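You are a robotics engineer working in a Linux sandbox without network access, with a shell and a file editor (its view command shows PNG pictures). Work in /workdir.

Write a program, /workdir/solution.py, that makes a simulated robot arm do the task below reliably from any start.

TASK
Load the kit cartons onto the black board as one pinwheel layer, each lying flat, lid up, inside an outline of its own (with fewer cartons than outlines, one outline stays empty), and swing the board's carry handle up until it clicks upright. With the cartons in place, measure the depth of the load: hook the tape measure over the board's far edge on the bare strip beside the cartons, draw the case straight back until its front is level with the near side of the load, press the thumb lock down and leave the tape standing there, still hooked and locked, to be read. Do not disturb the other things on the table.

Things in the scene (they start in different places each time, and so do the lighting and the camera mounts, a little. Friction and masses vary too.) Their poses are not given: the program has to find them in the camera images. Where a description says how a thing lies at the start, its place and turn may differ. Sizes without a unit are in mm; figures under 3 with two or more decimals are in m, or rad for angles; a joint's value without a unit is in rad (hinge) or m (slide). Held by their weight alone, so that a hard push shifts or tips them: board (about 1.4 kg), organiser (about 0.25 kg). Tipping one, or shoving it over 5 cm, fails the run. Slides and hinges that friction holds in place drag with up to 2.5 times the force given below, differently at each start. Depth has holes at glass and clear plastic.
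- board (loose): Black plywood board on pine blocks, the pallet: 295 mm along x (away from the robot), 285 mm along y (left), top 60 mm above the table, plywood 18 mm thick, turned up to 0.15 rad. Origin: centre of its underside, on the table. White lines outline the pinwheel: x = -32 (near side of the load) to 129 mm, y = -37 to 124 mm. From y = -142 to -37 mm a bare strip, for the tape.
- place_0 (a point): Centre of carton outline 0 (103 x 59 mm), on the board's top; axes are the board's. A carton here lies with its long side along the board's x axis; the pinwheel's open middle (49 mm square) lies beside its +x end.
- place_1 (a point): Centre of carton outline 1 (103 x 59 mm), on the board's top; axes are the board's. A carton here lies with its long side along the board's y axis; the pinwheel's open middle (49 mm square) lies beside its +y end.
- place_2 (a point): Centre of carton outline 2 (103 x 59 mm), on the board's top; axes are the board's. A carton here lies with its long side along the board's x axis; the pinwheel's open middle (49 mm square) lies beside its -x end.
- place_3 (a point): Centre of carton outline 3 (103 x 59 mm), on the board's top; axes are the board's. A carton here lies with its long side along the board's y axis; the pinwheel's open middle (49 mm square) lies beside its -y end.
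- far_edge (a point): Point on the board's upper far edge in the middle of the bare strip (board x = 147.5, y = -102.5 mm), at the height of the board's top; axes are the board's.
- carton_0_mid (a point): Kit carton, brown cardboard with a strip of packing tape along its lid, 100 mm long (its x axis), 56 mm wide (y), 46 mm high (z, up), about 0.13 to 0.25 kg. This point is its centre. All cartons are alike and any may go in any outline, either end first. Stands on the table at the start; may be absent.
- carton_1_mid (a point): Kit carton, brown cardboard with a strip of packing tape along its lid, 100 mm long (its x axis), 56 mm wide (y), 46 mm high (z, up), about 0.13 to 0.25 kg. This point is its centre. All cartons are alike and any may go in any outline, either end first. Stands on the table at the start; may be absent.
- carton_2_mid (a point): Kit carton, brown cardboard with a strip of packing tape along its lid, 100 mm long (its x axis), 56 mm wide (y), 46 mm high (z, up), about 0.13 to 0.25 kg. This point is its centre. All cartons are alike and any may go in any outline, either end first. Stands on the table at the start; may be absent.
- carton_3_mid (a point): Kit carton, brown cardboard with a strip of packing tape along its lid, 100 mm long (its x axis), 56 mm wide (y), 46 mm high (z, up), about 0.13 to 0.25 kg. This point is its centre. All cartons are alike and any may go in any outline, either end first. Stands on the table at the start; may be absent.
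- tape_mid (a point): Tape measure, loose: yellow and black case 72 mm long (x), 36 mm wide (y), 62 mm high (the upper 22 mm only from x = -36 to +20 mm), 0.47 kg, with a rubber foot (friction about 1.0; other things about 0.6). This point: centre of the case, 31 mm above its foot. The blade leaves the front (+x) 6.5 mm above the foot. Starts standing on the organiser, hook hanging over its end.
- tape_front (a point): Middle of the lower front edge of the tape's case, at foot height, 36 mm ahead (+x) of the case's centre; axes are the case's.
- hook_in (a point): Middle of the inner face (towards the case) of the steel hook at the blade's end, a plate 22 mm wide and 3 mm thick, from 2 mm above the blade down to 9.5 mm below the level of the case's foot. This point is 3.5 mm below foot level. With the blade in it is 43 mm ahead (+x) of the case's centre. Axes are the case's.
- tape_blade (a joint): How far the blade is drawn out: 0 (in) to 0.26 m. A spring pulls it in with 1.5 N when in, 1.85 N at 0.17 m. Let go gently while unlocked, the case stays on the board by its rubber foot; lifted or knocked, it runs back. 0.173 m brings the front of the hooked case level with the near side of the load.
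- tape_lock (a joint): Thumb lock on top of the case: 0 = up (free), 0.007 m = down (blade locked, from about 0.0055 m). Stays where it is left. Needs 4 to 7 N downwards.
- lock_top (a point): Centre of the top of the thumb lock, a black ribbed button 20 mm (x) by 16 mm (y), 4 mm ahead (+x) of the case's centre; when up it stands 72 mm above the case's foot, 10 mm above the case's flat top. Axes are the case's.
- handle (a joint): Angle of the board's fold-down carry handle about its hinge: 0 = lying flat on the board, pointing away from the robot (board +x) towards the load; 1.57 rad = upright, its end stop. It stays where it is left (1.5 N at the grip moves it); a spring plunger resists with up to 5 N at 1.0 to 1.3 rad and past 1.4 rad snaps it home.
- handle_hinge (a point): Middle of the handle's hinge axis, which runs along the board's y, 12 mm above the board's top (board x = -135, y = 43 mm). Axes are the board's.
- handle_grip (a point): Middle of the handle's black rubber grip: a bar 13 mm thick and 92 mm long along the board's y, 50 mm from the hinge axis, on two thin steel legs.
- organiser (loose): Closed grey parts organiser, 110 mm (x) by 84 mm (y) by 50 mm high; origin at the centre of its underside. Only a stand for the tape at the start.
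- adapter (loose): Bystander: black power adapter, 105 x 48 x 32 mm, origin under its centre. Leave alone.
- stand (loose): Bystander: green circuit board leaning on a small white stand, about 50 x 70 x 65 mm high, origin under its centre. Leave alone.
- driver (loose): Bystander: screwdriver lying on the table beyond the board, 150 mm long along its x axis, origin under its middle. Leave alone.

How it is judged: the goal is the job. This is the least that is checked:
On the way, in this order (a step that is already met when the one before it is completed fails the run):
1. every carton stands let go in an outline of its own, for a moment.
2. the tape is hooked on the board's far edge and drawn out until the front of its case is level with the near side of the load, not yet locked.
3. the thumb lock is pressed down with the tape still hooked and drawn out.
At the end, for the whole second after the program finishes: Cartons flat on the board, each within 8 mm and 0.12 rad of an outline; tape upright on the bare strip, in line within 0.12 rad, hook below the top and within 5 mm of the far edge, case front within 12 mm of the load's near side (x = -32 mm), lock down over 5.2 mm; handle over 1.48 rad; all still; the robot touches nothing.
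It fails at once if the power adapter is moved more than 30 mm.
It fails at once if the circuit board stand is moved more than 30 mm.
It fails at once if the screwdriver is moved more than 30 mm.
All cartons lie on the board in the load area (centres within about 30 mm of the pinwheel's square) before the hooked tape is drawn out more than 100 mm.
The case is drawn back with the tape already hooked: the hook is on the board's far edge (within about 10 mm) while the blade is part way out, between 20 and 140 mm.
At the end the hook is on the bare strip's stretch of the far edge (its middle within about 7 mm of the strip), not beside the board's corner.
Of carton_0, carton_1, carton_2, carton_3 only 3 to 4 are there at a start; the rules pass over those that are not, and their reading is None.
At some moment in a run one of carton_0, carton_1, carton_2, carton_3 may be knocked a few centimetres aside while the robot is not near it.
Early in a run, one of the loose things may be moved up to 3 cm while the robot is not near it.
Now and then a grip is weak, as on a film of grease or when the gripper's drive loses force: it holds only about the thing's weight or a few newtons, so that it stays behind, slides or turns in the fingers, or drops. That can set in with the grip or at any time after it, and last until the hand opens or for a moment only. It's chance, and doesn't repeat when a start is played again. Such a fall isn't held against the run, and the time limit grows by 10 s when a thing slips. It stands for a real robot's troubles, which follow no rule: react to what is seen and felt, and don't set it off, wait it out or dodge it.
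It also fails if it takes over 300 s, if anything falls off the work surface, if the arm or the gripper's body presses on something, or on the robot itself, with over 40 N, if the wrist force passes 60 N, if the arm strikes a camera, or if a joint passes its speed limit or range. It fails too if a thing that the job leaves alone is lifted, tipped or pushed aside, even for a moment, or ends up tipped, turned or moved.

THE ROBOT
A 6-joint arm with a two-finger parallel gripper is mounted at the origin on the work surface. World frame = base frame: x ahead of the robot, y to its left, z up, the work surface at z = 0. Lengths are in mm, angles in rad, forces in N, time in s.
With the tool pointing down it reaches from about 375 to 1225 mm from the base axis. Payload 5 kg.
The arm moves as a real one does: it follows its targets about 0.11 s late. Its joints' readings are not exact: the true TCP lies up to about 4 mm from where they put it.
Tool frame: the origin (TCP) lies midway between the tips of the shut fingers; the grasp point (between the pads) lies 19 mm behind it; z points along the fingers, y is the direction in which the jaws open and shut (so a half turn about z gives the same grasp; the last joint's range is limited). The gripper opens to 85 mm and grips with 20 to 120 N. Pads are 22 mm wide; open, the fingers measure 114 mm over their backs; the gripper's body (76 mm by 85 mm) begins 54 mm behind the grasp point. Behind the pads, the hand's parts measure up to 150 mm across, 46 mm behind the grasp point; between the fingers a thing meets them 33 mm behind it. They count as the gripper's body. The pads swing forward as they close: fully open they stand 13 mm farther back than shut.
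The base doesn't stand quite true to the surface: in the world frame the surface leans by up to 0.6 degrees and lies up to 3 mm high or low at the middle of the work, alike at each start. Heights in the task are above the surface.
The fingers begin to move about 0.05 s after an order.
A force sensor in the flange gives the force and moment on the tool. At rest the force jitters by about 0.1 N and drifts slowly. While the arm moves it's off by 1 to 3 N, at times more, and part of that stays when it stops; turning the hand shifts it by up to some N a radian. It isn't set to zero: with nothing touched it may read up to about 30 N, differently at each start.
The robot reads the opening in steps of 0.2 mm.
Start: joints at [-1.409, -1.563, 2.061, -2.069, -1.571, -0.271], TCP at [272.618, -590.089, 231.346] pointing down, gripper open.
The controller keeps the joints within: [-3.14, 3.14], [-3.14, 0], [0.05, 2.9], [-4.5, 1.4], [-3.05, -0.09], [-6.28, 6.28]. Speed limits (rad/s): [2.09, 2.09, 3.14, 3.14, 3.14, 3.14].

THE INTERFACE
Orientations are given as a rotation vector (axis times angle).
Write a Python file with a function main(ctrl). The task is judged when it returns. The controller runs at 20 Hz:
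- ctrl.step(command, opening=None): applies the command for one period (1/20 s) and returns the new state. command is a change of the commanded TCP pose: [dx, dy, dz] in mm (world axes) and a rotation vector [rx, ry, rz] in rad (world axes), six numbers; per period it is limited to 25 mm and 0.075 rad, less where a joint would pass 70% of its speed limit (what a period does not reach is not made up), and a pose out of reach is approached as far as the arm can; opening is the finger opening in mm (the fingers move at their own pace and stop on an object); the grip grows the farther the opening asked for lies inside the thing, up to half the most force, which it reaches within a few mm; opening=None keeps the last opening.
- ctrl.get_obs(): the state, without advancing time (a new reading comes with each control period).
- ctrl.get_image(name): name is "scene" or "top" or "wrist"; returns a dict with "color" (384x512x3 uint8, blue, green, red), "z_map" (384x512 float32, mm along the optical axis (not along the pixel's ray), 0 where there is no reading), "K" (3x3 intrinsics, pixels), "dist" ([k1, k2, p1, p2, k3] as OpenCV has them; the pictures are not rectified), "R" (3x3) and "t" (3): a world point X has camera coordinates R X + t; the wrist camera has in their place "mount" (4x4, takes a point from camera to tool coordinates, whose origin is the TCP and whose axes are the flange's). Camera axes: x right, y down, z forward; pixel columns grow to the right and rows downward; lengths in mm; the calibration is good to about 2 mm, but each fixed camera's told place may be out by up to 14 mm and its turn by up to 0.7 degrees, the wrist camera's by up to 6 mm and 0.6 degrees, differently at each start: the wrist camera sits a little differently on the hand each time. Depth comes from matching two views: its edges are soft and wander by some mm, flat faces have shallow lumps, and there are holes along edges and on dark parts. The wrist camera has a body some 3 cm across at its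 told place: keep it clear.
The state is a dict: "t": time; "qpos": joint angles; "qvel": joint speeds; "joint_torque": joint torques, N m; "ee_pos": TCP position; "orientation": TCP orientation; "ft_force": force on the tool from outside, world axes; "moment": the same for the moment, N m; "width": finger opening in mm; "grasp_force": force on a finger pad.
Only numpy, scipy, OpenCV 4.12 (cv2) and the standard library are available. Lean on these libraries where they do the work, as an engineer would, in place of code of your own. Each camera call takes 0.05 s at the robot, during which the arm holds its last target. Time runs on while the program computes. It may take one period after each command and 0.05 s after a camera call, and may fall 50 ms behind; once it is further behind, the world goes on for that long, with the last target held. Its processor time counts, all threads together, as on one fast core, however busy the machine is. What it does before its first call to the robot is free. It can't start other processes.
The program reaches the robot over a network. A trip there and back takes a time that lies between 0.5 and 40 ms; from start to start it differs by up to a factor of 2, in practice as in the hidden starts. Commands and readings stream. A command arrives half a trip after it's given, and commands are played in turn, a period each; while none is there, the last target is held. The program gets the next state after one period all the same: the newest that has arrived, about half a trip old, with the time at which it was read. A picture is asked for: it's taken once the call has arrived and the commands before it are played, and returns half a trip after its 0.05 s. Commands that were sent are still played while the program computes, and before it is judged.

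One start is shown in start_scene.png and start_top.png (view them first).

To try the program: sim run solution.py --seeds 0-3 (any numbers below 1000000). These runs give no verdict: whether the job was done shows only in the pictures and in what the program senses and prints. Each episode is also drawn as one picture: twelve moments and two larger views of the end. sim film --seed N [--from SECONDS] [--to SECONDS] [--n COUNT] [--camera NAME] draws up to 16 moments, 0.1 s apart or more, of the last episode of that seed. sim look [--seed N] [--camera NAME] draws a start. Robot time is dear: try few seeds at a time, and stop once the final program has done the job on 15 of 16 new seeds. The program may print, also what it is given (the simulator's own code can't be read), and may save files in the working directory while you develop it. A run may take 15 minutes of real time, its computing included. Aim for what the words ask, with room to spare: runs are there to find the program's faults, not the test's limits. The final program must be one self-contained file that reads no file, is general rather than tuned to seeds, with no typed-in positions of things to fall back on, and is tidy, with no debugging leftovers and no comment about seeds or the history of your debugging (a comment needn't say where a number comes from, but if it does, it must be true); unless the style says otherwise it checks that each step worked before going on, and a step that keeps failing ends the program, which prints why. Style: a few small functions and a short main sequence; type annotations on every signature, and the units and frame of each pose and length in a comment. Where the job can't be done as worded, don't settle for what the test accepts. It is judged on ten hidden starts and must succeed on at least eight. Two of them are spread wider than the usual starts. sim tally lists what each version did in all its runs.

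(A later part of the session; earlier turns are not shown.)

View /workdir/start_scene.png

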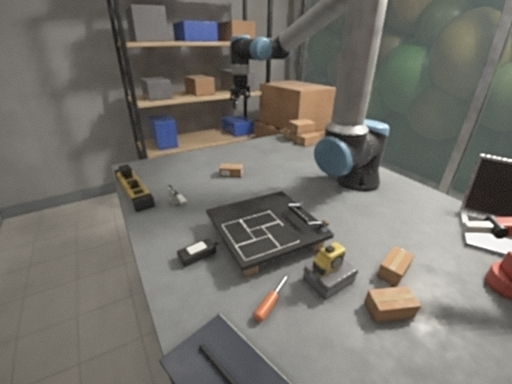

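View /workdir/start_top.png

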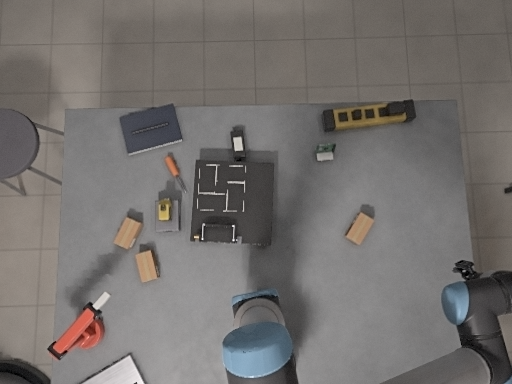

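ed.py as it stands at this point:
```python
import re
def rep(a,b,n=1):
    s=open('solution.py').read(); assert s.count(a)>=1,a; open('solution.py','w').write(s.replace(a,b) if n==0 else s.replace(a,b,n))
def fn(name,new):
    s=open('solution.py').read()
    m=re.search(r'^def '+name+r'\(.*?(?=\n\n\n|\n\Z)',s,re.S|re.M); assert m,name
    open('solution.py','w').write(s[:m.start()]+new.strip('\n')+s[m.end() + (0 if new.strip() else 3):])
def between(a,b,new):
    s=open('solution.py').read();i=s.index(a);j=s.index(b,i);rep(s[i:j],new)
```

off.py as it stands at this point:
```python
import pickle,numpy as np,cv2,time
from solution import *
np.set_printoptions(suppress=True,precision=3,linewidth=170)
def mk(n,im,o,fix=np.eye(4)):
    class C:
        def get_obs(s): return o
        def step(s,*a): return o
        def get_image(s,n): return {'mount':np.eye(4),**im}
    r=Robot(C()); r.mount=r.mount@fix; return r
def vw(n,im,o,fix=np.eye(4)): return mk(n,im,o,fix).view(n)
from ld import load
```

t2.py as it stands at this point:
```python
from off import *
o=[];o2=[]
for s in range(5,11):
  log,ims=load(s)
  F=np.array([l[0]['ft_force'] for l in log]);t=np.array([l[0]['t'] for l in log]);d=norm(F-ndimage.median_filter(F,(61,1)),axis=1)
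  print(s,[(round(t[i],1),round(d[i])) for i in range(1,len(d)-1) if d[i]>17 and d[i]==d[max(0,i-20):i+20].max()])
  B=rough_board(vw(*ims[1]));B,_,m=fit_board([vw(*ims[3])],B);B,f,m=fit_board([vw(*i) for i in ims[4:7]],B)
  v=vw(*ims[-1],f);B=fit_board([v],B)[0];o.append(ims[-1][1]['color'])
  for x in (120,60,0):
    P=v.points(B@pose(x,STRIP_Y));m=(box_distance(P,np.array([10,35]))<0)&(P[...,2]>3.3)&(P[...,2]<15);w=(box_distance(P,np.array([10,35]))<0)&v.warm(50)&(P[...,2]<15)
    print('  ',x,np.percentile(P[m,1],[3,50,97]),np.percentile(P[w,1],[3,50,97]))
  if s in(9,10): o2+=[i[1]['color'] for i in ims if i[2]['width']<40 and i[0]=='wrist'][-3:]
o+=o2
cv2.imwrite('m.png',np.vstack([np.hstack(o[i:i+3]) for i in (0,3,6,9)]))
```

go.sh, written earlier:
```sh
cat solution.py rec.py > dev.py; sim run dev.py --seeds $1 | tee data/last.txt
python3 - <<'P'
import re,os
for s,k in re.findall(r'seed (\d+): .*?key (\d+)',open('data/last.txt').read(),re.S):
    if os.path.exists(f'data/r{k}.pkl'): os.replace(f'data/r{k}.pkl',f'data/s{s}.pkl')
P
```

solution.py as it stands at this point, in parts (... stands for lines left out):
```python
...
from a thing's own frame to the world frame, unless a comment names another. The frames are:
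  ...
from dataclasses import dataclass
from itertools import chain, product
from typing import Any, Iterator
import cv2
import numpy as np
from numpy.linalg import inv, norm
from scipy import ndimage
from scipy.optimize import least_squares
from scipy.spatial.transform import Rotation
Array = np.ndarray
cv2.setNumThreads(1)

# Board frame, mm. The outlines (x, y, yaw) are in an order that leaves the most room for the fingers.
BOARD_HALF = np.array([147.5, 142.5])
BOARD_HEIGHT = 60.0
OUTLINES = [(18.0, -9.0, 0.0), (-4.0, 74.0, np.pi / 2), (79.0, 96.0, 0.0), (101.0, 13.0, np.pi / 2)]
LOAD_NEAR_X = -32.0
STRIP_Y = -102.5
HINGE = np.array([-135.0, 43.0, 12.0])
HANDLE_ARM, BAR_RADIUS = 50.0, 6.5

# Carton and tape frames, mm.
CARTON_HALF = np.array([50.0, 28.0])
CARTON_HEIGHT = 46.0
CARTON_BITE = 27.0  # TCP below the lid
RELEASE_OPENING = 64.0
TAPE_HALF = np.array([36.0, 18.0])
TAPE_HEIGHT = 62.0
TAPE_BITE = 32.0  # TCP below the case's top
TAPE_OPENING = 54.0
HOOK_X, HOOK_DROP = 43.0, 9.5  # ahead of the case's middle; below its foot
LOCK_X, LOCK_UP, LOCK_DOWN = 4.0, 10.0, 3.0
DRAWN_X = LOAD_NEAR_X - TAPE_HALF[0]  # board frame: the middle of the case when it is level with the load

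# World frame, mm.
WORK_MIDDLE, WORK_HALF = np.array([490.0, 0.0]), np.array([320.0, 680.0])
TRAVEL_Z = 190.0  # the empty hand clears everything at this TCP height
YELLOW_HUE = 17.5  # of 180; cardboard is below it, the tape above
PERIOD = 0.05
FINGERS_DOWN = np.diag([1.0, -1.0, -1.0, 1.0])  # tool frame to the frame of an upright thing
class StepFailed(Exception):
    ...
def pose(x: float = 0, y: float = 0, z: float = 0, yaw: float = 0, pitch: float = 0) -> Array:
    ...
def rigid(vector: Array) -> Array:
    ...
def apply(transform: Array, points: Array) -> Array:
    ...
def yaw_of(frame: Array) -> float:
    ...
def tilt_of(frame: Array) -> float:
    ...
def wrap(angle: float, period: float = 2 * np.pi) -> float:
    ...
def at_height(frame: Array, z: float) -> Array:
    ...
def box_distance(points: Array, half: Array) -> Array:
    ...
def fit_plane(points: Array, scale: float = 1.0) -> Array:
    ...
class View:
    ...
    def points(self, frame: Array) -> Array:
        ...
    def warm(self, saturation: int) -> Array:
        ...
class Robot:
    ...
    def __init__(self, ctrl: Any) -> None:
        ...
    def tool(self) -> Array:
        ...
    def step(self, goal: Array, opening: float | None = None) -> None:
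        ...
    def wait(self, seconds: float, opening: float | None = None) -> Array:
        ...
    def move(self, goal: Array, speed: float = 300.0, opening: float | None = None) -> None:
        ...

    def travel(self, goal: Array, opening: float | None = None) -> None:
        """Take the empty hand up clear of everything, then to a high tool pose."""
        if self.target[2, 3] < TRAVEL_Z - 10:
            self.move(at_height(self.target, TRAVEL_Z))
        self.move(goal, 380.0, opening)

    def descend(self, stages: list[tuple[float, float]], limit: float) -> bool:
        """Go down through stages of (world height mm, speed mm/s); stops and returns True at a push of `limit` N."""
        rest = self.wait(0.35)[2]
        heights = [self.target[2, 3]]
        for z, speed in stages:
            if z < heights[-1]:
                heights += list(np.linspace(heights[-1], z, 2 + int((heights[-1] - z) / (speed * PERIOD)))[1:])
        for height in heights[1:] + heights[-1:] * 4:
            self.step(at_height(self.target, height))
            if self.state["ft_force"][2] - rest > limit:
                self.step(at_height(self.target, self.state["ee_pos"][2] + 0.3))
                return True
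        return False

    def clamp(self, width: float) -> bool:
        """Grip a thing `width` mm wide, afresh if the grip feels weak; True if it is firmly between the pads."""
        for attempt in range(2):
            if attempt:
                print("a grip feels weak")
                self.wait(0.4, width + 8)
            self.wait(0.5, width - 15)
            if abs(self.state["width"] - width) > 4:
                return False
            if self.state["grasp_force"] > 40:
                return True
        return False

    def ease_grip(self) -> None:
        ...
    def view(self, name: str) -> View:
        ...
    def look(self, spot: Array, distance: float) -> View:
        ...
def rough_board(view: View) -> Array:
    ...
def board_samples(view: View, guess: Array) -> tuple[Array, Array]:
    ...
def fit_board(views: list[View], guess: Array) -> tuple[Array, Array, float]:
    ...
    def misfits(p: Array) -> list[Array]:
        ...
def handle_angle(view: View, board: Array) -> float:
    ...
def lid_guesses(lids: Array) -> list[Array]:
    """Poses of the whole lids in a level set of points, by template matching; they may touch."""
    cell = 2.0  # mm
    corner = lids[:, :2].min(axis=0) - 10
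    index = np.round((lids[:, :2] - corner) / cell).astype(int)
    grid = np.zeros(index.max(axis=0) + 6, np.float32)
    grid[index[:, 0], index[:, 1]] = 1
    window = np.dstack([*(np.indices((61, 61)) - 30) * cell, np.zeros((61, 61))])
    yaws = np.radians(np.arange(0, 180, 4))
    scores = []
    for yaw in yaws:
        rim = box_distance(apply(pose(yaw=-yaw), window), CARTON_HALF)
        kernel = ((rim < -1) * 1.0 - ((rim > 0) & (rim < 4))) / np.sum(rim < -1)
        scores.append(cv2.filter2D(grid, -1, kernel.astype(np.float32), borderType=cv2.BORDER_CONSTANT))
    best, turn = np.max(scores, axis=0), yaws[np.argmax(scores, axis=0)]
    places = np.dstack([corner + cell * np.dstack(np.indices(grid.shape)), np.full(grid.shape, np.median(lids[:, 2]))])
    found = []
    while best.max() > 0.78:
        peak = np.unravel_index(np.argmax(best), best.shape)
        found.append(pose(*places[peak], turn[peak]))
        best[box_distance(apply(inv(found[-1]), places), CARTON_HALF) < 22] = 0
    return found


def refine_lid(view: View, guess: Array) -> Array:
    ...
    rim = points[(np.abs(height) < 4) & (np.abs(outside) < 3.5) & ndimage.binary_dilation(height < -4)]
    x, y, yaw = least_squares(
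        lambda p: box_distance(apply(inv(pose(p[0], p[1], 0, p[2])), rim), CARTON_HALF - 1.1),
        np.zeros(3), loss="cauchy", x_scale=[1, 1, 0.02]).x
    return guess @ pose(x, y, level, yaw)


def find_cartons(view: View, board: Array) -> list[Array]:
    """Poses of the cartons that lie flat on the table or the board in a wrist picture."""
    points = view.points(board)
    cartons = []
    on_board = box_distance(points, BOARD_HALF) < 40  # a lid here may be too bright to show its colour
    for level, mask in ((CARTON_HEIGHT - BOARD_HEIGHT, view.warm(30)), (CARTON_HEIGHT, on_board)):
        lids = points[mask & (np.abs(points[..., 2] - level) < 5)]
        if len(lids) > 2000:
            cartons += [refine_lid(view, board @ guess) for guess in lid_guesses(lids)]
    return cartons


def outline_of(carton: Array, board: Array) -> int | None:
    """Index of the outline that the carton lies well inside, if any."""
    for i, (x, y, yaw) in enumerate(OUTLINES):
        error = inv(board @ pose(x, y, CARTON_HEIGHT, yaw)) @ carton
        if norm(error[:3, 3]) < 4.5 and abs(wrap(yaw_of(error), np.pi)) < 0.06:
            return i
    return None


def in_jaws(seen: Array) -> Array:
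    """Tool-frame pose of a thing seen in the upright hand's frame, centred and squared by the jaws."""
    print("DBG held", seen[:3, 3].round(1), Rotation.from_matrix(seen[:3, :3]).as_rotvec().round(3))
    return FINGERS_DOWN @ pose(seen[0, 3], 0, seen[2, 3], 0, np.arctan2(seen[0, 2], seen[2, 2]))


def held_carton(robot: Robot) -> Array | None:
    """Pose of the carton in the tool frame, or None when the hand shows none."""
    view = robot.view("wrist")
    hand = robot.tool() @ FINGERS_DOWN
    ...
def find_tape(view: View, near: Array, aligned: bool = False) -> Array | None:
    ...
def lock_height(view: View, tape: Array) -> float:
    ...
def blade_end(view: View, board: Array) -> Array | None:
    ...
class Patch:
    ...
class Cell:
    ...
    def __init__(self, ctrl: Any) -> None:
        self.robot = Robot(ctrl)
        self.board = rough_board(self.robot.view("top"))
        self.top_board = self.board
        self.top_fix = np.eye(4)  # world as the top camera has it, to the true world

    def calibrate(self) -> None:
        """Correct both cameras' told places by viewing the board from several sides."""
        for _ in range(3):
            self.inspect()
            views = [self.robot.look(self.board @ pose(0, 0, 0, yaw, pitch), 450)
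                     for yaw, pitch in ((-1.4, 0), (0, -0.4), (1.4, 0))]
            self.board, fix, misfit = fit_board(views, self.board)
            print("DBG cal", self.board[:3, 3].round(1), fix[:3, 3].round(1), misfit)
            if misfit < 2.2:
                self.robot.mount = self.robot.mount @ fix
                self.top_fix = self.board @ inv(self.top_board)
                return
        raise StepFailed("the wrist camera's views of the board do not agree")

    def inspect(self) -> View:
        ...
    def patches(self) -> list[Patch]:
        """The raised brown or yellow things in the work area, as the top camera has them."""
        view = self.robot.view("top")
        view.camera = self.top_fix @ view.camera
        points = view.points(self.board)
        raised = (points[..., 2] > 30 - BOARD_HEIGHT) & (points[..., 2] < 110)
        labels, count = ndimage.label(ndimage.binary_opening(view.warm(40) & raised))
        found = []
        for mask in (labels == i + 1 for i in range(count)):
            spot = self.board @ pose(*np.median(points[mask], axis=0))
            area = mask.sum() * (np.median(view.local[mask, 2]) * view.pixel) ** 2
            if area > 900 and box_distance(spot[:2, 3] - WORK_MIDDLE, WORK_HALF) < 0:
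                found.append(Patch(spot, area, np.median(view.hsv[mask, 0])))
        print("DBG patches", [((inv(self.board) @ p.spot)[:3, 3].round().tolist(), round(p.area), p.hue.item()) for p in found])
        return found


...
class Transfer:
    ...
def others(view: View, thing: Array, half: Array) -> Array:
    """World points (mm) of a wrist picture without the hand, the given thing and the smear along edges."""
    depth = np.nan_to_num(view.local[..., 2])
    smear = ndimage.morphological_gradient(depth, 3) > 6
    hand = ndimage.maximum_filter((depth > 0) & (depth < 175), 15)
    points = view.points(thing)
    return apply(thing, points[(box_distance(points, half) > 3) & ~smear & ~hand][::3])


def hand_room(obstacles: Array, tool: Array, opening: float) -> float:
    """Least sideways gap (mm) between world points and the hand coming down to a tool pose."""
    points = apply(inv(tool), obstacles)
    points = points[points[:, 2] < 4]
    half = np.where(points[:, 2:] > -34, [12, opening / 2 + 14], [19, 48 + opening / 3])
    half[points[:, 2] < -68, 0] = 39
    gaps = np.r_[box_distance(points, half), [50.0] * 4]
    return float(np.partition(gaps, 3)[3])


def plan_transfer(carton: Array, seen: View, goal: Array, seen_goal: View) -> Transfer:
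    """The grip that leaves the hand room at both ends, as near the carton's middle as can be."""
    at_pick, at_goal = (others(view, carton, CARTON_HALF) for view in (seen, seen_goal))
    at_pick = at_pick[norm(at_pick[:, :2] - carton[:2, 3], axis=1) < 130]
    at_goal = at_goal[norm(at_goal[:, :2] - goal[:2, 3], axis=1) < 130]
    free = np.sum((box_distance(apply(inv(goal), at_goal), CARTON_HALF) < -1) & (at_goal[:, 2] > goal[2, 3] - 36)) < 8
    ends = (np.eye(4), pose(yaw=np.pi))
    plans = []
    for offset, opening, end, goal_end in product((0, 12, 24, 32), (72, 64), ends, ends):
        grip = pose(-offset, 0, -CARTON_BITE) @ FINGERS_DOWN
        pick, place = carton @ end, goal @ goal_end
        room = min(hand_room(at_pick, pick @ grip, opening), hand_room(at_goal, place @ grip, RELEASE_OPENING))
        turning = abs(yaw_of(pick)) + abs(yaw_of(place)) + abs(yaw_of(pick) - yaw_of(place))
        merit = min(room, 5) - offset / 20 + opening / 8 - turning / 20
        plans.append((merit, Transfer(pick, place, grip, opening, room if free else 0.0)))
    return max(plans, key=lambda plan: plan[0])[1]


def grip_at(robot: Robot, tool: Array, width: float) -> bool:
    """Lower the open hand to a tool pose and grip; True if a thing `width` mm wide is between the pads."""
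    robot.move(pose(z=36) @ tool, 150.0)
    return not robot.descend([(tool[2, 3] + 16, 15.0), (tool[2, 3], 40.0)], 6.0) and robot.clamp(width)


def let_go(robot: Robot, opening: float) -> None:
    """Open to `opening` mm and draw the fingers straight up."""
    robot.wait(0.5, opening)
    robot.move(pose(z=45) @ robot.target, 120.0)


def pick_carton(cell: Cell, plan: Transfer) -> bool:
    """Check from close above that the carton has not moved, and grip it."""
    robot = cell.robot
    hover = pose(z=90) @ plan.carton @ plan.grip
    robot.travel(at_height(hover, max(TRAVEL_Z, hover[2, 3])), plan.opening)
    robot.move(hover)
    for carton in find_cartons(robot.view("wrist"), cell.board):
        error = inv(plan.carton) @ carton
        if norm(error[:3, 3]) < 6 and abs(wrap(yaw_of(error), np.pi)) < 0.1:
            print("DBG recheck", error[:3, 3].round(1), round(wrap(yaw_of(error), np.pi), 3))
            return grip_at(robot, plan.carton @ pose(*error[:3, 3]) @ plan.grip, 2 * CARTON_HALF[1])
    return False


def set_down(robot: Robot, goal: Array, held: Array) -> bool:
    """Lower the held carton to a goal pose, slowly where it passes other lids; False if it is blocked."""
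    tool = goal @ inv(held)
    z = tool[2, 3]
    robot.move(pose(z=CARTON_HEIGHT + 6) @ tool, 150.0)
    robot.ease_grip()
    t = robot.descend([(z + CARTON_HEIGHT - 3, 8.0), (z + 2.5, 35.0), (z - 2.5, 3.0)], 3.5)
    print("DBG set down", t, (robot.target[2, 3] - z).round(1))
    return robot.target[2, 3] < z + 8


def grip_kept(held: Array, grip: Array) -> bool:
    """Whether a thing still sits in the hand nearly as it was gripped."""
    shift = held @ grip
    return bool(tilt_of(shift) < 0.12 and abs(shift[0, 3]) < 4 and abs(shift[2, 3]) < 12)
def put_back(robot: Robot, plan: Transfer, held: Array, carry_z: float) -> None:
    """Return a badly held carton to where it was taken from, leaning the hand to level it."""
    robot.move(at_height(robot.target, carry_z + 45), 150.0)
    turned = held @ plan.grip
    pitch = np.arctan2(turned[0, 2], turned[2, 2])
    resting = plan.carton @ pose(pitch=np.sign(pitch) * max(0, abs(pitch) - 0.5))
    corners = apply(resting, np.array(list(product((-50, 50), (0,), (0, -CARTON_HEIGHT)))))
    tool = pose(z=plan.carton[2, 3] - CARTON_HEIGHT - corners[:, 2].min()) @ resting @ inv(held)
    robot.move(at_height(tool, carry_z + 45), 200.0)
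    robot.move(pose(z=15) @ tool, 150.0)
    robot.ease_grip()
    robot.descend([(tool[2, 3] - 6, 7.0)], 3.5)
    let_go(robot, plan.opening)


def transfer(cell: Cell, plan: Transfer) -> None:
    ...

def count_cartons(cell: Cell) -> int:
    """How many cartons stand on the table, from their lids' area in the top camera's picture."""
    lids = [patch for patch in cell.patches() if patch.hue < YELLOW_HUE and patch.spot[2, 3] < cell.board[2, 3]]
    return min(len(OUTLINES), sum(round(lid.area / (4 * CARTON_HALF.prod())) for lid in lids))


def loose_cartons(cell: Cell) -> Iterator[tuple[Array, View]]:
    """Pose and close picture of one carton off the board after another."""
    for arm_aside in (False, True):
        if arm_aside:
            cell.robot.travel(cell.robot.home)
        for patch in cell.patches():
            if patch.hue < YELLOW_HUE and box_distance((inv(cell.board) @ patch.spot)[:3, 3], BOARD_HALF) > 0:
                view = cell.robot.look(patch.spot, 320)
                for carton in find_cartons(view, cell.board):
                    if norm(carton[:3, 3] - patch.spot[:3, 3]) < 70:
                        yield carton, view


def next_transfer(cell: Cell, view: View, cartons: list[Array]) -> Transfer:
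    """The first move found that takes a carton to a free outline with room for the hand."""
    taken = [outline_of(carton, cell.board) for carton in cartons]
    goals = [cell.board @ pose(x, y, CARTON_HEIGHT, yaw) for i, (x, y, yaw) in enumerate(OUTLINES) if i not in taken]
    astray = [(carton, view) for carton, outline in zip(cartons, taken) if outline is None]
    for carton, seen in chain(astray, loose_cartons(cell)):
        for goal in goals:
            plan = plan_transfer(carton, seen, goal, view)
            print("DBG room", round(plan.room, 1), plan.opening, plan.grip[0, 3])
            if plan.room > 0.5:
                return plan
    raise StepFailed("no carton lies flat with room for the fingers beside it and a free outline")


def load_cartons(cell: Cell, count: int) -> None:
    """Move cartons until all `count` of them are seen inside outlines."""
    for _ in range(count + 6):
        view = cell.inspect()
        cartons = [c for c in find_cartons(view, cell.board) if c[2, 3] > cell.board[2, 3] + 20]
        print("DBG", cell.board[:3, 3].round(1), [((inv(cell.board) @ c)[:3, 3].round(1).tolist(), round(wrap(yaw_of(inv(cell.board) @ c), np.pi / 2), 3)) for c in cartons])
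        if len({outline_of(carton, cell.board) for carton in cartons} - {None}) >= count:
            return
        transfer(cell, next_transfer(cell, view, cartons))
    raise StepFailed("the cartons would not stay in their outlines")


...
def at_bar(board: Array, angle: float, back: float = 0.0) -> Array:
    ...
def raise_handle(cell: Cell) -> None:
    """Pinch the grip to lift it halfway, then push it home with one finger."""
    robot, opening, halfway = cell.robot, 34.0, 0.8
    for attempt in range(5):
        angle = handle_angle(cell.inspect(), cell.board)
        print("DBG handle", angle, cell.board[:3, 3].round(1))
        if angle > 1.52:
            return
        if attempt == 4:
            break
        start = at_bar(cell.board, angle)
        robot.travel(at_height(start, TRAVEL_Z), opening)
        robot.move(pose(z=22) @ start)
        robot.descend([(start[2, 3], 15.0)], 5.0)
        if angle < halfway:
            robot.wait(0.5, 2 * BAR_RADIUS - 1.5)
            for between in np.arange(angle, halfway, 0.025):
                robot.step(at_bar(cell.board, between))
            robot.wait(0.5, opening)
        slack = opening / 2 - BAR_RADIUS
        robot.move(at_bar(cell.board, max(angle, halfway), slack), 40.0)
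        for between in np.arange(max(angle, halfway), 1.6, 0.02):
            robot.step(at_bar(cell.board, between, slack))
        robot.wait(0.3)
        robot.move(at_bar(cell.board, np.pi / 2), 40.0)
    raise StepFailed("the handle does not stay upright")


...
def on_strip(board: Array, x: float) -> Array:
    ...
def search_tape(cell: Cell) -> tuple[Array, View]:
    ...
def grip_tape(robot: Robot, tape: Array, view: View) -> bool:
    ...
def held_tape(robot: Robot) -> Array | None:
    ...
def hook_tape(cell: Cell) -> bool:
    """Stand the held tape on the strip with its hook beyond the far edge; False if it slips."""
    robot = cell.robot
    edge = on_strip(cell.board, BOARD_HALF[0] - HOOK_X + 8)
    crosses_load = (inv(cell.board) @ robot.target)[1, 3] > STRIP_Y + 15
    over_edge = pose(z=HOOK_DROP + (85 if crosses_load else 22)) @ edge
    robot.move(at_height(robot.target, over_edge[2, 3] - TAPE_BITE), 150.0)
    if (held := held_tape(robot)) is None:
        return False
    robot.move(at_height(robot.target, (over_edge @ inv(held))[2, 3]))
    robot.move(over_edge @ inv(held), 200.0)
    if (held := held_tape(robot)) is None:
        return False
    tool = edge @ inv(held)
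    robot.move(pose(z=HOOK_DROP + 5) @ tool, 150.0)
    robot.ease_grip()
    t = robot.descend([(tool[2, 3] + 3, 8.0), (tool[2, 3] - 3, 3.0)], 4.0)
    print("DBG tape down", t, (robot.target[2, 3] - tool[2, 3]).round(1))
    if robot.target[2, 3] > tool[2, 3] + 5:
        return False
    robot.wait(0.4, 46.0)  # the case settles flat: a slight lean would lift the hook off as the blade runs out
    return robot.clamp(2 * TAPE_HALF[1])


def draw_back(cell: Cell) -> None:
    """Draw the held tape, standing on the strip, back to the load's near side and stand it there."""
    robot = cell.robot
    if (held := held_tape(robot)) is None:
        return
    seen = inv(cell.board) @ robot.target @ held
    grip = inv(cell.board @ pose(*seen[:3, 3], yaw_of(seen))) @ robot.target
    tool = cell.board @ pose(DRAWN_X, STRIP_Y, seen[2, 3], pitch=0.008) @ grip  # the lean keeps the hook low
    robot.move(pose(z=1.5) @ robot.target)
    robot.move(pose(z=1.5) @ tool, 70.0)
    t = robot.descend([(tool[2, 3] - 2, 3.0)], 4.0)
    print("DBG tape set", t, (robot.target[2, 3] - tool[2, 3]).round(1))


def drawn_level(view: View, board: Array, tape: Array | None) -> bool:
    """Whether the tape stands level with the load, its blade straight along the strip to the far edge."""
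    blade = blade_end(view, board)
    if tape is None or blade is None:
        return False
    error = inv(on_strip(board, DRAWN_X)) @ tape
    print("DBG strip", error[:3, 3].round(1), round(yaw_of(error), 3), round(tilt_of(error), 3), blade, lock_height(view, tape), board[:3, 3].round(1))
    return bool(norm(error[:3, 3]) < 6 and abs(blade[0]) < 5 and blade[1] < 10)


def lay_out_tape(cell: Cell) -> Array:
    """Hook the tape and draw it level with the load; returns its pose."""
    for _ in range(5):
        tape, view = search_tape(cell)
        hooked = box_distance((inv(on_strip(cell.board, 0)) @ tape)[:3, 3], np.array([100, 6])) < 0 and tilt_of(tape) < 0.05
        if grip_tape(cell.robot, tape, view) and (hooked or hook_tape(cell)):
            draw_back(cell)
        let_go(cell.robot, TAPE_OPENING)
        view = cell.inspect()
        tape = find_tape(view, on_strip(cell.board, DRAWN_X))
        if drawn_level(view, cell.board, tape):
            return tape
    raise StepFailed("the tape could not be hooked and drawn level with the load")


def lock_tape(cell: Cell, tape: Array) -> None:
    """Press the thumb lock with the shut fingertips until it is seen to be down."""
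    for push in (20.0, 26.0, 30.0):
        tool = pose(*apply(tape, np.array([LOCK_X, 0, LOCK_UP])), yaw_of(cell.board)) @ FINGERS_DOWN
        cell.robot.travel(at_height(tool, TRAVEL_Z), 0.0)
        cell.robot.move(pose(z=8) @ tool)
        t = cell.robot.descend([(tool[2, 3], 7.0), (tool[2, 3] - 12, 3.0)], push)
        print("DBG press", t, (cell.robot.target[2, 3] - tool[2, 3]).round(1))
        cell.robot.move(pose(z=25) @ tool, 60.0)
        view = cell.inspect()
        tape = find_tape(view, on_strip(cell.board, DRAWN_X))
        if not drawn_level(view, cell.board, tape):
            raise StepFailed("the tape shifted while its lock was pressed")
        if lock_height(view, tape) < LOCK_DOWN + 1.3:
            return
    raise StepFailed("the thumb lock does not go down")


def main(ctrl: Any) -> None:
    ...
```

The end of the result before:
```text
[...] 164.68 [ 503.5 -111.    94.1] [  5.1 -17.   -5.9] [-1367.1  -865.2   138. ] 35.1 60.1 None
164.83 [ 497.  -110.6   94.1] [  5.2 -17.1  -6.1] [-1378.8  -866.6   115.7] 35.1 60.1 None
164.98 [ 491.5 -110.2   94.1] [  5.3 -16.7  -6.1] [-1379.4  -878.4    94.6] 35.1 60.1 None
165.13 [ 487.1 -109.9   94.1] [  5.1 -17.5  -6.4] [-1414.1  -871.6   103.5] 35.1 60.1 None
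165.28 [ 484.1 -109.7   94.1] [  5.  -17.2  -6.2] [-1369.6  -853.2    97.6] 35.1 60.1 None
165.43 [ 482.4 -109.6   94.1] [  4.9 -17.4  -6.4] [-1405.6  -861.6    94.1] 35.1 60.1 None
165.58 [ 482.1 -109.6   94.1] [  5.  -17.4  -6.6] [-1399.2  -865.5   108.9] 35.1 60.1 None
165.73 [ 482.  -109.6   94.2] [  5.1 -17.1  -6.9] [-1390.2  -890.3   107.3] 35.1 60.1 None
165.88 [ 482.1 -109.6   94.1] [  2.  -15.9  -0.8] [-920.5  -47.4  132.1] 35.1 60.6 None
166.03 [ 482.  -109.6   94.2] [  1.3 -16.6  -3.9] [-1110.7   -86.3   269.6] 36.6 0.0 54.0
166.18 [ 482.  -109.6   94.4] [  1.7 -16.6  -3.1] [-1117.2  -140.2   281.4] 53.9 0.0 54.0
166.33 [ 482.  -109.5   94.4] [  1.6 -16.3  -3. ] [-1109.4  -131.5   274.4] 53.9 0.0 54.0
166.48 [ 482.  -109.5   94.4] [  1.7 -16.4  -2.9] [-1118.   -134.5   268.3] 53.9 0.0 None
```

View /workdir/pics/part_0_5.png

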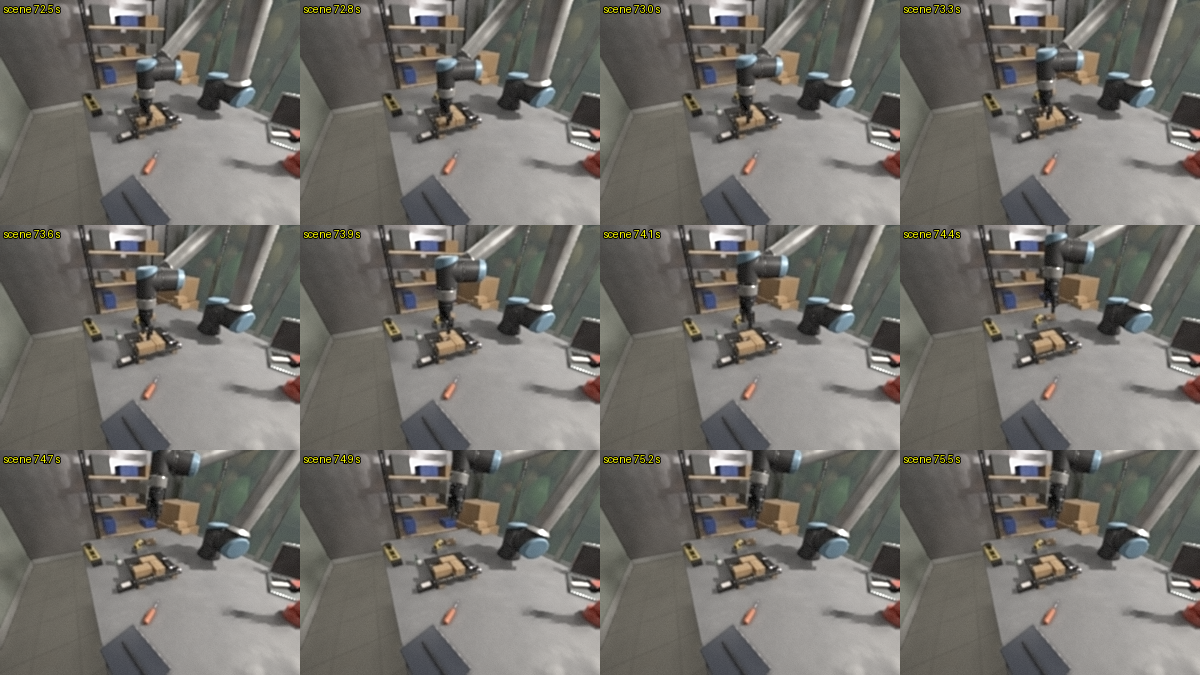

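```bash
cd /workdir; cp solution.py v1.py; cat > e.py <<'E'
from ed import *
between('    def descend(','    def clamp(','''    def approach(self, goal: Array, stages: list[tuple[float, float]], limit: float) -> float:
        """Go straight towards a tool pose until a push of `limit` N; returns the gap left (mm).

        Each stage is the gap (mm, negative beyond the goal) at which it ends, and its speed (mm/s).
        """
        rest = self.wait(0.35)
        back = self.target[:3, 3] - goal[:3, 3]
        gaps, back = [norm(back)], back / norm(back)
        for end, speed in stages:
            if end < gaps[-1]:
                gaps += list(np.linspace(gaps[-1], end, 2 + int((gaps[-1] - end) / (speed * PERIOD)))[1:])
        for gap in gaps[1:] + gaps[-1:] * 4:
            self.step(pose(*gap * back) @ goal)
            if (self.state["ft_force"] - rest) @ back > limit:
                gap = (self.state["ee_pos"] - goal[:3, 3]) @ back + 0.3
                self.step(pose(*gap * back) @ goal)
                break
        print("DBG gap", round(gap, 1))
        return gap

''')
rep('''            self.wait(0.5, width - 15)
''','''            self.wait(0.1, width + 4)
            for opening in width + np.arange(3.0, -3, -1):
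                self.step(self.target, opening)
            self.wait(0.3, width - 15)
''')
rep('robot.descend([(start[2, 3], 15.0)], 5.0)','robot.approach(start, [(0, 15)], 5.0)')
between('    t = robot.descend([(tool[2, 3] + 3, 8.0)','        return False','    if robot.approach(tool, [(6, 5), (3, 8), (-3, 3)], 4.0) > 5:\n')
rep('pose(z=HOOK_DROP + 5) @ tool','pose(z=HOOK_DROP + 4) @ tool')
between('    t = robot.descend([(tool[2, 3] - 2','\n\n\ndef drawn','    robot.approach(tool, [(-2, 3)], 4.0)')
between('        t = cell.robot.descend','        cell.robot.move(pose(z=25)','        cell.robot.approach(tool, [(0, 7), (-12, 3)], push)\n')
rep('norm(error[:3, 3]) < 6 and abs(blade[0]) < 5','norm(error[:3, 3]) < 7 and abs(blade[0]) < 10')
rep('tilt_of(tape) < 0.05','tilt_of(tape) < 0.06')
rep('robot.move(at_height(robot.target, over_edge[2, 3] - TAPE_BITE), 150.0)','robot.move(at_height(robot.target, max(over_edge[2, 3] - TAPE_BITE, robot.target[2, 3] + 20)), 150.0)')

rep('''self.board @ inv(self.top_board)''','''self.board @ inv(self.top_board @ pose(yaw=yaw_of(self.board) - yaw_of(self.top_board)))''')
rep('''        raised = (points[..., 2] > 30 - BOARD_HEIGHT) & (points[..., 2] < 110)
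        labels, count = ndimage.label(ndimage.binary_opening(view.warm(40) & raised))
''','''        raised = (points[..., 2] > 30 - BOARD_HEIGHT) & (points[..., 2] < 130)
        load = (box_distance(points[..., :2] - LOAD_MIDDLE, LOAD_HALF) < 12) & (points[..., 2] < CARTON_HEIGHT + 12)
        labels, count = ndimage.label(ndimage.binary_opening(view.warm(40) & raised & ~load))
''')
rep('in the work area, as the top camera has them','in the work area, the load aside, as the top camera has them')
rep('LOAD_NEAR_X = -32.0\n','LOAD_MIDDLE, LOAD_HALF = np.array([48.5, 43.5]), np.array([80.5, 80.5])\n')
rep('LOAD_NEAR_X - TAPE','LOAD_MIDDLE[0] - LOAD_HALF[0] - TAPE')
rep('''        self.top_fix = np.eye(4)''','''        self.vacated: Array | None = None  # where on the table a carton was last taken from
        self.top_fix = np.eye(4)''')
rep('''    while best.max() > 0.78:
''','''    while best.max() > 0.78:
        if DBGS: print("DBG score", best.max())
''')
rep('PERIOD = ','DBGS = False\nPERIOD = ')
fn('find_cartons','''
def find_cartons(view: View, board: Array) -> list[Array]:
    """Poses of the cartons whose lids face roughly up in a wrist picture, one plane of lids at a time."""
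    points = view.points(board)
    height = points[..., 2]
    on_board = (box_distance(points, BOARD_HALF) < 0) & (height > 30)  # may be too bright to show its colour
    card = (view.warm(30) | on_board) & (height > 20 - BOARD_HEIGHT) & ~view.hand()
    slope = ndimage.gaussian_gradient_magnitude(np.nan_to_num(height), 2) / (view.local[..., 2] * view.pixel)
    unexplained = card & (slope < 1)
    cartons = []
    for _ in range(6):
        labels, count = ndimage.label(unexplained)
        sizes = np.bincount(labels.ravel())[1:]
        if count == 0 or sizes.max() < 2000:
            break
        face = labels == 1 + np.argmax(sizes)
        plane = fit_plane(points[face])
        plane = board @ (plane if tilt_of(plane) > 0.04 else pose(*plane[:3, 3]))
        flat = view.points(plane)
        lids = card & (np.abs(flat[..., 2]) < 4)
        for guess in lid_guesses(flat[lids]):
            if all(norm(apply(plane, guess[:3, 3]) - known[:3, 3]) > 25 for known in cartons):
                cartons.append(refine_lid(view, plane @ guess))
        unexplained &= ~lids & ~face
    return cartons
''')
rep('''    def warm(''','''    def hand(self) -> Array:
        """Mask of the fingers in a wrist picture, with a margin."""
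        return ndimage.maximum_filter(self.local[..., 2] < 165, 15)

    def warm(''')
between('    depth = np.nan_to_num(view.local','\n\n\ndef hand_room','''    smear = ndimage.morphological_gradient(np.nan_to_num(view.local[..., 2]), 3) > 6
    points = view.points(thing)
    own = (box_distance(points, half) < 3) & (points[..., 2] < 15)
    return apply(thing, points[~own & ~smear & ~view.hand()][::3])''')
fn('hand_room','''
def hand_room(obstacles: Array, tool: Array, opening: float) -> float:
    """Least sideways gap (mm) between world points and the hand moving along its fingers to a tool pose."""
    points = apply(inv(tool), obstacles)
    points = points[points[:, 2] < 2]
    behind, knuckle = -points[:, 2], 33 + opening / 10
    half = np.c_[np.interp(behind, [35, 65, 70, 115, 120], [12, 19, 39, 39, 95]),
                 np.interp(behind, [knuckle, knuckle + 12], [opening / 2 + 14, 48 + opening / 3])]
    gaps = np.r_[box_distance(points, half), [50.0] * 4]
    return float(np.partition(gaps, 3)[3])  # a few stray points do not count
''')
rep('''offset, opening, end, goal_end in product((0, 12, 24, 32), (72, 64), ends, ends)''','''offset, bite, opening, end, goal_end in product((0, 12, 24, 32, 40), (27, 20), (72, 64), ends, ends)''')
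rep('-CARTON_BITE','-bite');rep('CARTON_BITE = 27.0  # TCP below the lid\n','')
rep('+ opening / 8 -','+ bite / 5 + opening / 8 -')
fn('grip_at','''
def grip_at(robot: Robot, tool: Array, width: float) -> bool:
    """Advance the open hand to a tool pose and grip; True if a thing `width` mm wide is between the pads."""
    robot.move(tool @ pose(z=-32), 150.0)
    return robot.approach(tool, [(14, 15), (0, 40)], 6.0) < 2 and robot.clamp(width)
''')
rep('robot.move(pose(z=45) @ robot.target, 120.0)','robot.move(robot.target @ pose(z=-45), 120.0)')
rep('draw the fingers straight up','draw the fingers straight back')
rep('hover = pose(z=90) @ plan.carton @ plan.grip','hover = plan.carton @ plan.grip @ pose(z=-90)')
fn('set_down','''
def set_down(robot: Robot, goal: Array, held: Array) -> bool:
    """Lower the held carton to a goal pose, slowly where it or a finger could meet a lid; False if blocked."""
    tool = goal @ inv(held)
    tips = -held[2, 3] - 4  # the gap at which the fingertips pass the other lids
    robot.move(pose(z=CARTON_HEIGHT + 3) @ tool, 150.0)
    robot.ease_grip()
    stages = [(CARTON_HEIGHT - 2.5, 5), (tips + 3, 35), (tips - 3, 5), (2.5, 35), (-2.5, 3)]
    return robot.approach(tool, stages, 3.5) < 6
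''')
rep('''    robot.move(pose(z=15) @ tool, 150.0)
    robot.ease_grip()
    robot.descend([(tool[2, 3] - 6, 7.0)], 3.5)''','''    robot.move(pose(z=8) @ tool, 150.0)
    robot.ease_grip()
    robot.approach(tool, [(-6, 4)], 3.5)''')
fn('loose_cartons','''
def carton_spots(cell: Cell) -> Iterator[Array]:
    """Where the top camera shows cartons beside the load: first as the arm stands, then with it aside."""
    for arm_aside in (False, True):
        if arm_aside:
            cell.robot.travel(cell.robot.home)
        yield from (patch.spot for patch in cell.patches() if patch.hue < YELLOW_HUE)
''')
fn('next_transfer','''
def possible_transfers(cell: Cell, view: View, cartons: list[Array]) -> Iterator[Transfer]:
    """Moves of one carton after another to the free outlines; last, of those astray back to the table."""
    taken = [outline_of(carton, cell.board) for carton in cartons]
    goals = [cell.board @ pose(x, y, CARTON_HEIGHT, yaw) for i, (x, y, yaw) in enumerate(OUTLINES) if i not in taken]
    astray = [carton for carton, outline in zip(cartons, taken) if outline is None]
    for spot in chain(astray, carton_spots(cell)):
        seen = cell.robot.look(pose(*spot[:3, 3], yaw_of(cell.board)), 320)
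        for carton in find_cartons(seen, cell.board):
            if norm(carton[:3, 3] - spot[:3, 3]) < 55 and outline_of(carton, cell.board) is None:
                yield from (plan_transfer(carton, seen, goal, view) for goal in goals)
    if astray and cell.vacated is not None:
        seen = cell.robot.look(pose(*cell.vacated[:3, 3]), 320)
        yield from (plan_transfer(carton, view, cell.vacated, seen) for carton in astray)
''')
rep('''        transfer(cell, next_transfer(cell, view, cartons))
''','''        plan = next((plan for plan in possible_transfers(cell, view, cartons) if plan.room > 0.5), None)
        if plan is None:
            raise StepFailed("a carton is lost, is not lying lid up, or has no room for the fingers beside it")
        print("DBG plan", round(plan.room, 1), plan.opening, plan.grip[[0, 2], 3], (inv(cell.board) @ plan.carton)[:3, 3].round(), round(tilt_of(plan.carton), 2))
        if plan.carton[2, 3] < cell.board[2, 3] and tilt_of(plan.carton) < 0.05:
            cell.vacated = plan.carton
        transfer(cell, plan)
''')
E
python3 e.py
cat > t2.py <<'E'
from off import *
import solution,v1
solution.DBGS=True
for s in (5,9):
  log,ims=load(s)
  B=rough_board(vw(*ims[1]));B,_,m=fit_board([vw(*ims[3])],B);B,f,m=fit_board([vw(*i) for i in ims[4:7]],B)
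  for g in (pose(30,0,0,.1),pose(-25,25,8,-.08),pose(0,-38)): print('conv',(inv(B)@fit_board([vw(*ims[7],f)],B@g)[0])[:3,3])
  for i in ims[7:]:
    if i[0]!='wrist' or i[2]['width']<70: continue
    v=vw(*i,f);sc=[];solution.print=lambda *a:sc.append(round(float(a[1]),2));t=time.time();a=find_cartons(v,B);t=time.time()-t;b=v1.find_cartons(v,B)
    print(s,round(i[2]['t']),len(a),len(b),[round(float(min(norm(x[:3,3]-y[:3,3]) for y in b)),1) for x in a if b],[round(tilt_of(inv(B)@x),2) for x in a],sc,round(t,2))
E
python3 t2.py
```

```text
conv [-0.006 -0.412 -0.047]
conv [ 0.017 -0.416 -0.059]
conv [-0.006 -0.412 -0.047]
5 13 1 1 [0.0] [0.0] [0.91] 1.35
5 16 2 2 [0.1, 0.0] [0.0, 0.0] [0.98, 0.97] 0.72
5 18 1 1 [0.0] [0.0] [0.96] 0.41
5 34 2 2 [0.0, 0.0] [0.0, 0.0] [1.0, 0.9] 1.4
5 36 1 1 [0.0] [0.0] [0.97] 0.37
5 38 1 1 [0.0] [0.0] [0.96] 0.38
5 54 2 2 [0.0, 0.0] [0.0, 0.0] [0.99, 0.96] 0.43
5 57 1 1 [0.0] [0.0] [0.98] 0.38
5 59 1 1 [0.0] [0.0] [0.96] 0.52
5 75 3 3 [0.0, 0.1, 0.1] [0.0, 0.0, 0.0] [0.99, 0.99, 0.97] 0.49
5 77 1 1 [0.0] [0.0] [1.0] 0.43
5 90 3 3 [0.0, 0.1, 0.1] [0.0, 0.0, 0.0] [0.99, 0.99, 0.96] 0.5
5 93 1 1 [0.0] [0.0] [0.99] 0.34
5 95 1 1 [0.0] [0.0] [1.0] 0.39
5 110 3 3 [0.1, 0.0, 0.1] [0.0, 0.0, 0.0] [1.0, 1.0, 0.96] 0.83
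5 113 1 1 [0.0] [0.0] [1.0] 0.45
5 114 1 1 [0.0] [0.0] [1.0] 0.56
5 132 4 4 [0.0, 0.1, 0.1, 0.0] [0.0, 0.0, 0.0, 0.0] [0.99, 0.99, 0.96, 0.95] 0.85
5 133 4 4 [0.0, 0.0, 0.0, 0.2] [0.0, 0.0, 0.0, 0.0] [1.0, 1.0, 0.98, 0.96] 0.87
5 147 4 4 [0.0, 0.1, 0.0, 0.1] [0.0, 0.0, 0.0, 0.0] [1.0, 0.98, 0.97, 0.96] 0.99
5 149 0 0 [] [] [] 0.08
5 169 4 4 [0.0, 0.0, 0.0, 0.0] [0.0, 0.0, 0.0, 0.0] [1.0, 1.0, 0.97, 0.97] 1.81
5 177 4 4 [0.0, 0.0, 0.1, 0.1] [0.0, 0.0, 0.0, 0.0] [0.99, 0.98, 0.96, 0.95] 1.78
5 177 4 4 [0.0, 0.0, 0.1, 0.3] [0.0, 0.0, 0.0, 0.0] [1.0, 1.0, 0.96, 0.95] 1.77
conv [ 0.312 -0.712  0.001]
conv [ 0.311 -0.706 -0.026]
conv [ 0.338 -0.798  0.029]
9 14 0 0 [] [] [] 0.04
9 16 1 1 [0.0] [0.0] [0.97] 0.41
9 18 1 1 [0.0] [0.0] [0.95] 0.35
9 34 1 1 [0.2] [0.0] [0.99] 0.32
9 37 2 2 [0.0, 0.0] [0.0, 0.0] [0.97, 0.97] 0.52
9 40 1 1 [0.0] [0.0] [0.96] 0.41
9 56 2 2 [0.1, 0.0] [0.0, 0.0] [0.99, 0.97] 0.56
9 59 1 1 [0.0] [0.0] [0.97] 0.48
9 62 1 1 [0.0] [0.0] [0.96] 0.4
9 77 3 3 [0.0, 0.1, 0.0] [0.0, 0.0, 0.0] [0.99, 0.99, 0.97] 1.59
9 80 1 1 [0.0] [0.0] [0.98] 0.57
9 84 1 1 [0.0] [0.0] [0.97] 0.59
9 101 4 4 [0.0, 0.0, 0.0, 0.0] [0.0, 0.0, 0.0, 0.0] [1.0, 1.0, 0.97, 0.96] 0.87
9 102 4 4 [0.0, 0.0, 0.0, 0.0] [0.0, 0.0, 0.0, 0.0] [1.0, 0.99, 0.97, 0.97] 0.87
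9 115 4 4 [0.0, 0.0, 0.0, 0.1] [0.0, 0.0, 0.0, 0.0] [1.0, 1.0, 0.98, 0.97] 0.94
9 117 0 0 [] [] [] 0.61
9 140 4 4 [0.0, 0.0, 0.0, 0.1] [0.0, 0.0, 0.0, 0.0] [1.0, 0.99, 0.97, 0.97] 1.84
9 148 4 4 [0.0, 0.1, 0.0, 0.0] [0.0, 0.0, 0.0, 0.0] [1.0, 1.0, 0.98, 0.97] 1.59
9 148 4 4 [0.0, 0.0, 0.0, 0.0] [0.0, 0.0, 0.0, 0.0] [1.0, 0.99, 0.97, 0.96] 1.75
```

```bash
cd /workdir; cat > e.py <<'E'
from ed import *
rep('''    while best.max() > 0.78:
        if DBGS: print("DBG score", best.max())
''','''    while best.max() > 0.86:
''')
rep('DBGS = False\n','')
rep('''    astray = [carton for carton, outline in zip(cartons, taken) if outline is None]
''','''    astray = [c for c, outline in zip(cartons, taken) if outline is None and c[2, 3] > cell.board[2, 3]]
''')
E
python3 e.py
cat > inj.py <<'E'

_move=Robot.move
INJ=dict(n=0,rng=None)
def move(self,goal,speed=300.0,opening=None):
    if INJ['rng'] is None: INJ['rng']=np.random.default_rng(int(abs(self.state['ft_force'][0])*1e4))
    d=norm(goal[:2,3]-self.target[:2,3])
    if self.state['grasp_force']>40 and d>120 and INJ['n']<NINJ and INJ['rng'].random()<PINJ[self.state['width']<45]:
        INJ['n']+=1; left=INJ['rng'].uniform(15,min(d,260)); st=self.step; w=self.state['width']; on=[]
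        def step(g,op=None):
            if norm(goal[:2,3]-g[:2,3])<left and not on: on.append(1); print('INJECT drop',round(left),'of',round(d)); op=w+1.3
            st(g,op)
        self.step=step; _move(self,goal,speed,opening); del self.step
    else: _move(self,goal,speed,opening)
Robot.move=move
E
sed 's/cat solution.py rec.py/(cat solution.py; echo "NINJ=$2;PINJ={False:$3,True:$4}"; cat inj.py rec.py)/; s/patches\\|eased/patches\\|DBG gap\\|recheck\\|DBG held\\|eased/' go.sh > goi.sh; bash goi.sh 11-14 4 0.7 1
```

```text
seed 11: ran (146.84 s, 11.98 s of it while the program computed)
  peaks (forces smoothed over 0.04 s; joint_speed as a share of its limit): {'wrist_N': 20.9, 'joint_speed': 0.5}
  printed:
    0 key 96924
    11 DBG cal [541.8  28.7  61.3] [-0.9 -4.4 -0.5] 1.4805362750764883
    13 DBG [541.7  29.6  61.2] []
    16 DBG plan 46.6 72 [  0. -27.] [ 166. -238.  -15.] 0.0
    24 INJECT drop 163 of 273
    25 a carton slipped out of the hand
    27 DBG [541.6  28.9  61.2] []
    30 DBG plan 39.7 72 [  0. -27.] [ 131. -260.  -15.] 0.0
    38 INJECT drop 103 of 275
    39 a carton slipped out of the hand
    41 DBG [541.7  30.   61.1] []
    45 DBG plan 29.9 72 [  0. -27.] [  73. -365.  -15.] 0.0
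    55 INJECT drop 52 of 446
    55 a carton shifted in the hand
    69 DBG [541.9  29.5  61.3] [([60.4, -39.0, 55.9], -0.027), ([7.5, 45.6, 65.5], 0.017)]
    72 DBG plan 30.4 72 [  0. -27.] [ 8. 46. 65.] 0.52
    80 a grip feels weak
    93 DBG [541.8  29.7  61.3] [([-4.1, 72.4, 46.2], -0.011)]
    98 DBG plan 20.6 72 [  0. -27.] [-29. 354. -13.] 0.0
    106 INJECT drop 115 of 279
    107 a carton slipped out of the hand
    110 DBG [541.9  29.7  61.4] [([-4.6, 72.2, 45.8], 0.011)]
    112 DBG plan 19.4 72 [  0. -27.] [-33. 228. -14.] 0.0
    132 DBG [541.5  29.4  61.2] [([78.7, 94.5, 46.2], -0.015), ([-3.6, 72.4, 46.2], -0.007)]
    145 stopped: a carton is lost, is not lying lid up, or has no room for the fingers beside it
seed 12: ran (118.16 s, 10.85 s of it while the program computed)
  peaks (forces smoothed over 0.04 s; joint_speed as a share of its limit): {'wrist_N': 24.68, 'joint_speed': 0.45}
  printed:
    0 key 53429
    11 DBG cal [556.1  20.   62.8] [-0.2  0.6  4.9] 1.2427305687411774
    14 DBG [556.3  19.9  62.7] []
    17 DBG plan 50.0 72 [  0. -27.] [  12. -415.  -15.] 0.0
    19 a carton was not where it had been seen
    23 DBG [556.2  20.2  62.8] []
    26 DBG plan 50.0 72 [  0. -27.] [  64. -401.  -15.] 0.0
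    34 INJECT drop 202 of 394
    36 a carton slipped out of the hand
    38 DBG [556.5  20.5  62.8] []
    44 DBG plan 37.9 72 [  0. -27.] [-77. 231. -14.] 0.0
    52 INJECT drop 98 of 258
    53 a carton slipped out of the hand
    56 DBG [556.2  19.8  62.7] []
    61 DBG plan 42.7 72 [  0. -27.] [-141.  501.  -13.] 0.0
    81 DBG [556.4  20.4  62.7] [([77.8, 93.7, 46.3], 0.006)]
    85 DBG plan 22.3 72 [  0. -27.] [-146. -286.  -14.] 0.0
    106 DBG [556.3  20.3  62.6] [([78.1, 93.5, 46.5], 0.005), ([100.5, 11.7, 46.3], 0.004)]
    116 stopped: a carton is lost, is not lying lid up, or has no room for the fingers beside it
seed 13: ran (154.2 s, 10.45 s of it while the program computed)
  peaks (forces smoothed over 0.04 s; joint_speed as a share of its limit): {'wrist_N': 16.83, 'joint_speed': 0.42}
  printed:
    0 key 33345
    11 DBG cal [565.6  -3.4  60.8] [-2.5 -2.4  5.5] 1.3127289886058349
    14 DBG [565.5  -3.7  60.7] []
    16 DBG plan 46.2 72 [  0. -27.] [ 25. 268. -13.] 0.0
    23 INJECT drop 247 of 277
    25 a carton slipped out of the hand
    27 DBG [565.5  -4.1  60.7] []
    30 DBG plan 50.0 72 [  0. -27.] [  8. 257. -13.] 0.0
    37 INJECT drop 237 of 266
    38 a carton slipped out of the hand
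    41 DBG [565.5  -3.6  60.7] []
    43 DBG plan 50.0 72 [  0. -27.] [ 10. 243. -13.] 0.0
    51 INJECT drop 197 of 252
    53 a carton slipped out of the hand
    55 DBG [565.7  -3.2  60.7] []
    60 DBG plan 43.8 72 [  0. -27.] [ -20. -239.  -14.] 0.0
    67 INJECT drop 224 of 233
    69 a carton slipped out of the hand
    71 DBG [565.4  -3.6  60.7] []
    76 DBG plan 50.0 72 [  0. -27.] [   1. -247.  -15.] 0.0
    93 DBG [565.5  -3.4  60.8] [([17.3, -9.7, 46.1], -0.002)]
    98 DBG plan 30.1 72 [  0. -27.] [-87. 358. -13.] 0.0
    118 DBG [565.8  -3.3  60.8] [([17.0, -9.6, 46.1], -0.007), ([-4.4, 73.3, 46.1], -0.005)]
    122 DBG plan 34.5 72 [  0. -27.] [-191.  479.  -12.] 0.0
    141 DBG [565.7  -3.4  60.7] [([17.2, -9.7, 46.2], -0.011), ([78.0, 94.7, 46.3], 0.001), ([-4.4, 73.4, 46.3], 0.004)]
    152 stopped: a carton is lost, is not lying lid up, or has no room for the fingers beside it
seed 14: ran (157.41 s, 5.64 s of it while the program computed)
  peaks (forces smoothed over 0.04 s; joint_speed as a share of its limit): {'wrist_N': 19.59, 'joint_speed': 0.42}
  printed:
    0 key 80245
    11 DBG cal [568.1 -11.8  61.1] [-2.  -3.5  2.5] 1.2567819750351645
    14 DBG [568.2 -11.9  61. ] []
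    17 DBG plan 50.0 72 [  0. -27.] [-29. 540. -12.] 0.0
    36 DBG [568.2 -11.4  61. ] [([16.6, -9.2, 46.3], 0.004)]
    39 DBG plan 22.3 72 [  0. -27.] [-123.  372.  -12.] 0.0
    58 DBG [568.1 -11.2  61. ] [([16.9, -9.4, 46.3], 0.0), ([-25.0, 94.7, 46.2], 0.01)]
    60 DBG plan 8.0 72 [  0. -27.] [-25.  95.  47.] 0.0
    79 DBG [568.  -11.4  61. ] [([17.3, -9.4, 46.4], -0.003), ([-4.2, 74.3, 46.2], 0.001)]
    82 DBG plan 35.3 72 [  0. -27.] [-214. -342.  -15.] 0.0
    92 INJECT drop 41 of 527
    93 a carton shifted in the hand
    107 DBG [568.2 -11.6  61.1] [([85.0, 65.9, 65.5], -0.349), ([17.0, -9.0, 46.2], 0.005), ([-4.3, 74.6, 46.1], -0.002)]
    108 DBG plan 7.1 72 [-12. -27.] [85. 68. 66.] 0.55
    126 DBG [567.9 -11.6  61. ] [([17.5, -8.9, 46.3], -0.005), ([78.8, 93.8, 46.2], -0.003), ([-3.8, 74.5, 46.3], 0.004)]
    127 DBG handle 0.32000000000000006 [568.3 -11.3  61.1]
    140 DBG handle 1.5700000000000003 [568.  -11.7  61.1]
    142 DBG tape [-30.4 293.4  53.2] 0.52 0.007
    149 INJECT drop 255 of 418
    151 the tape slipped out of the hand
    155 DBG tape [-34.5 183.2 -23.6] 2.46 0.006
    155 stopped: there is no room for the fingers beside the tape
4 run
```

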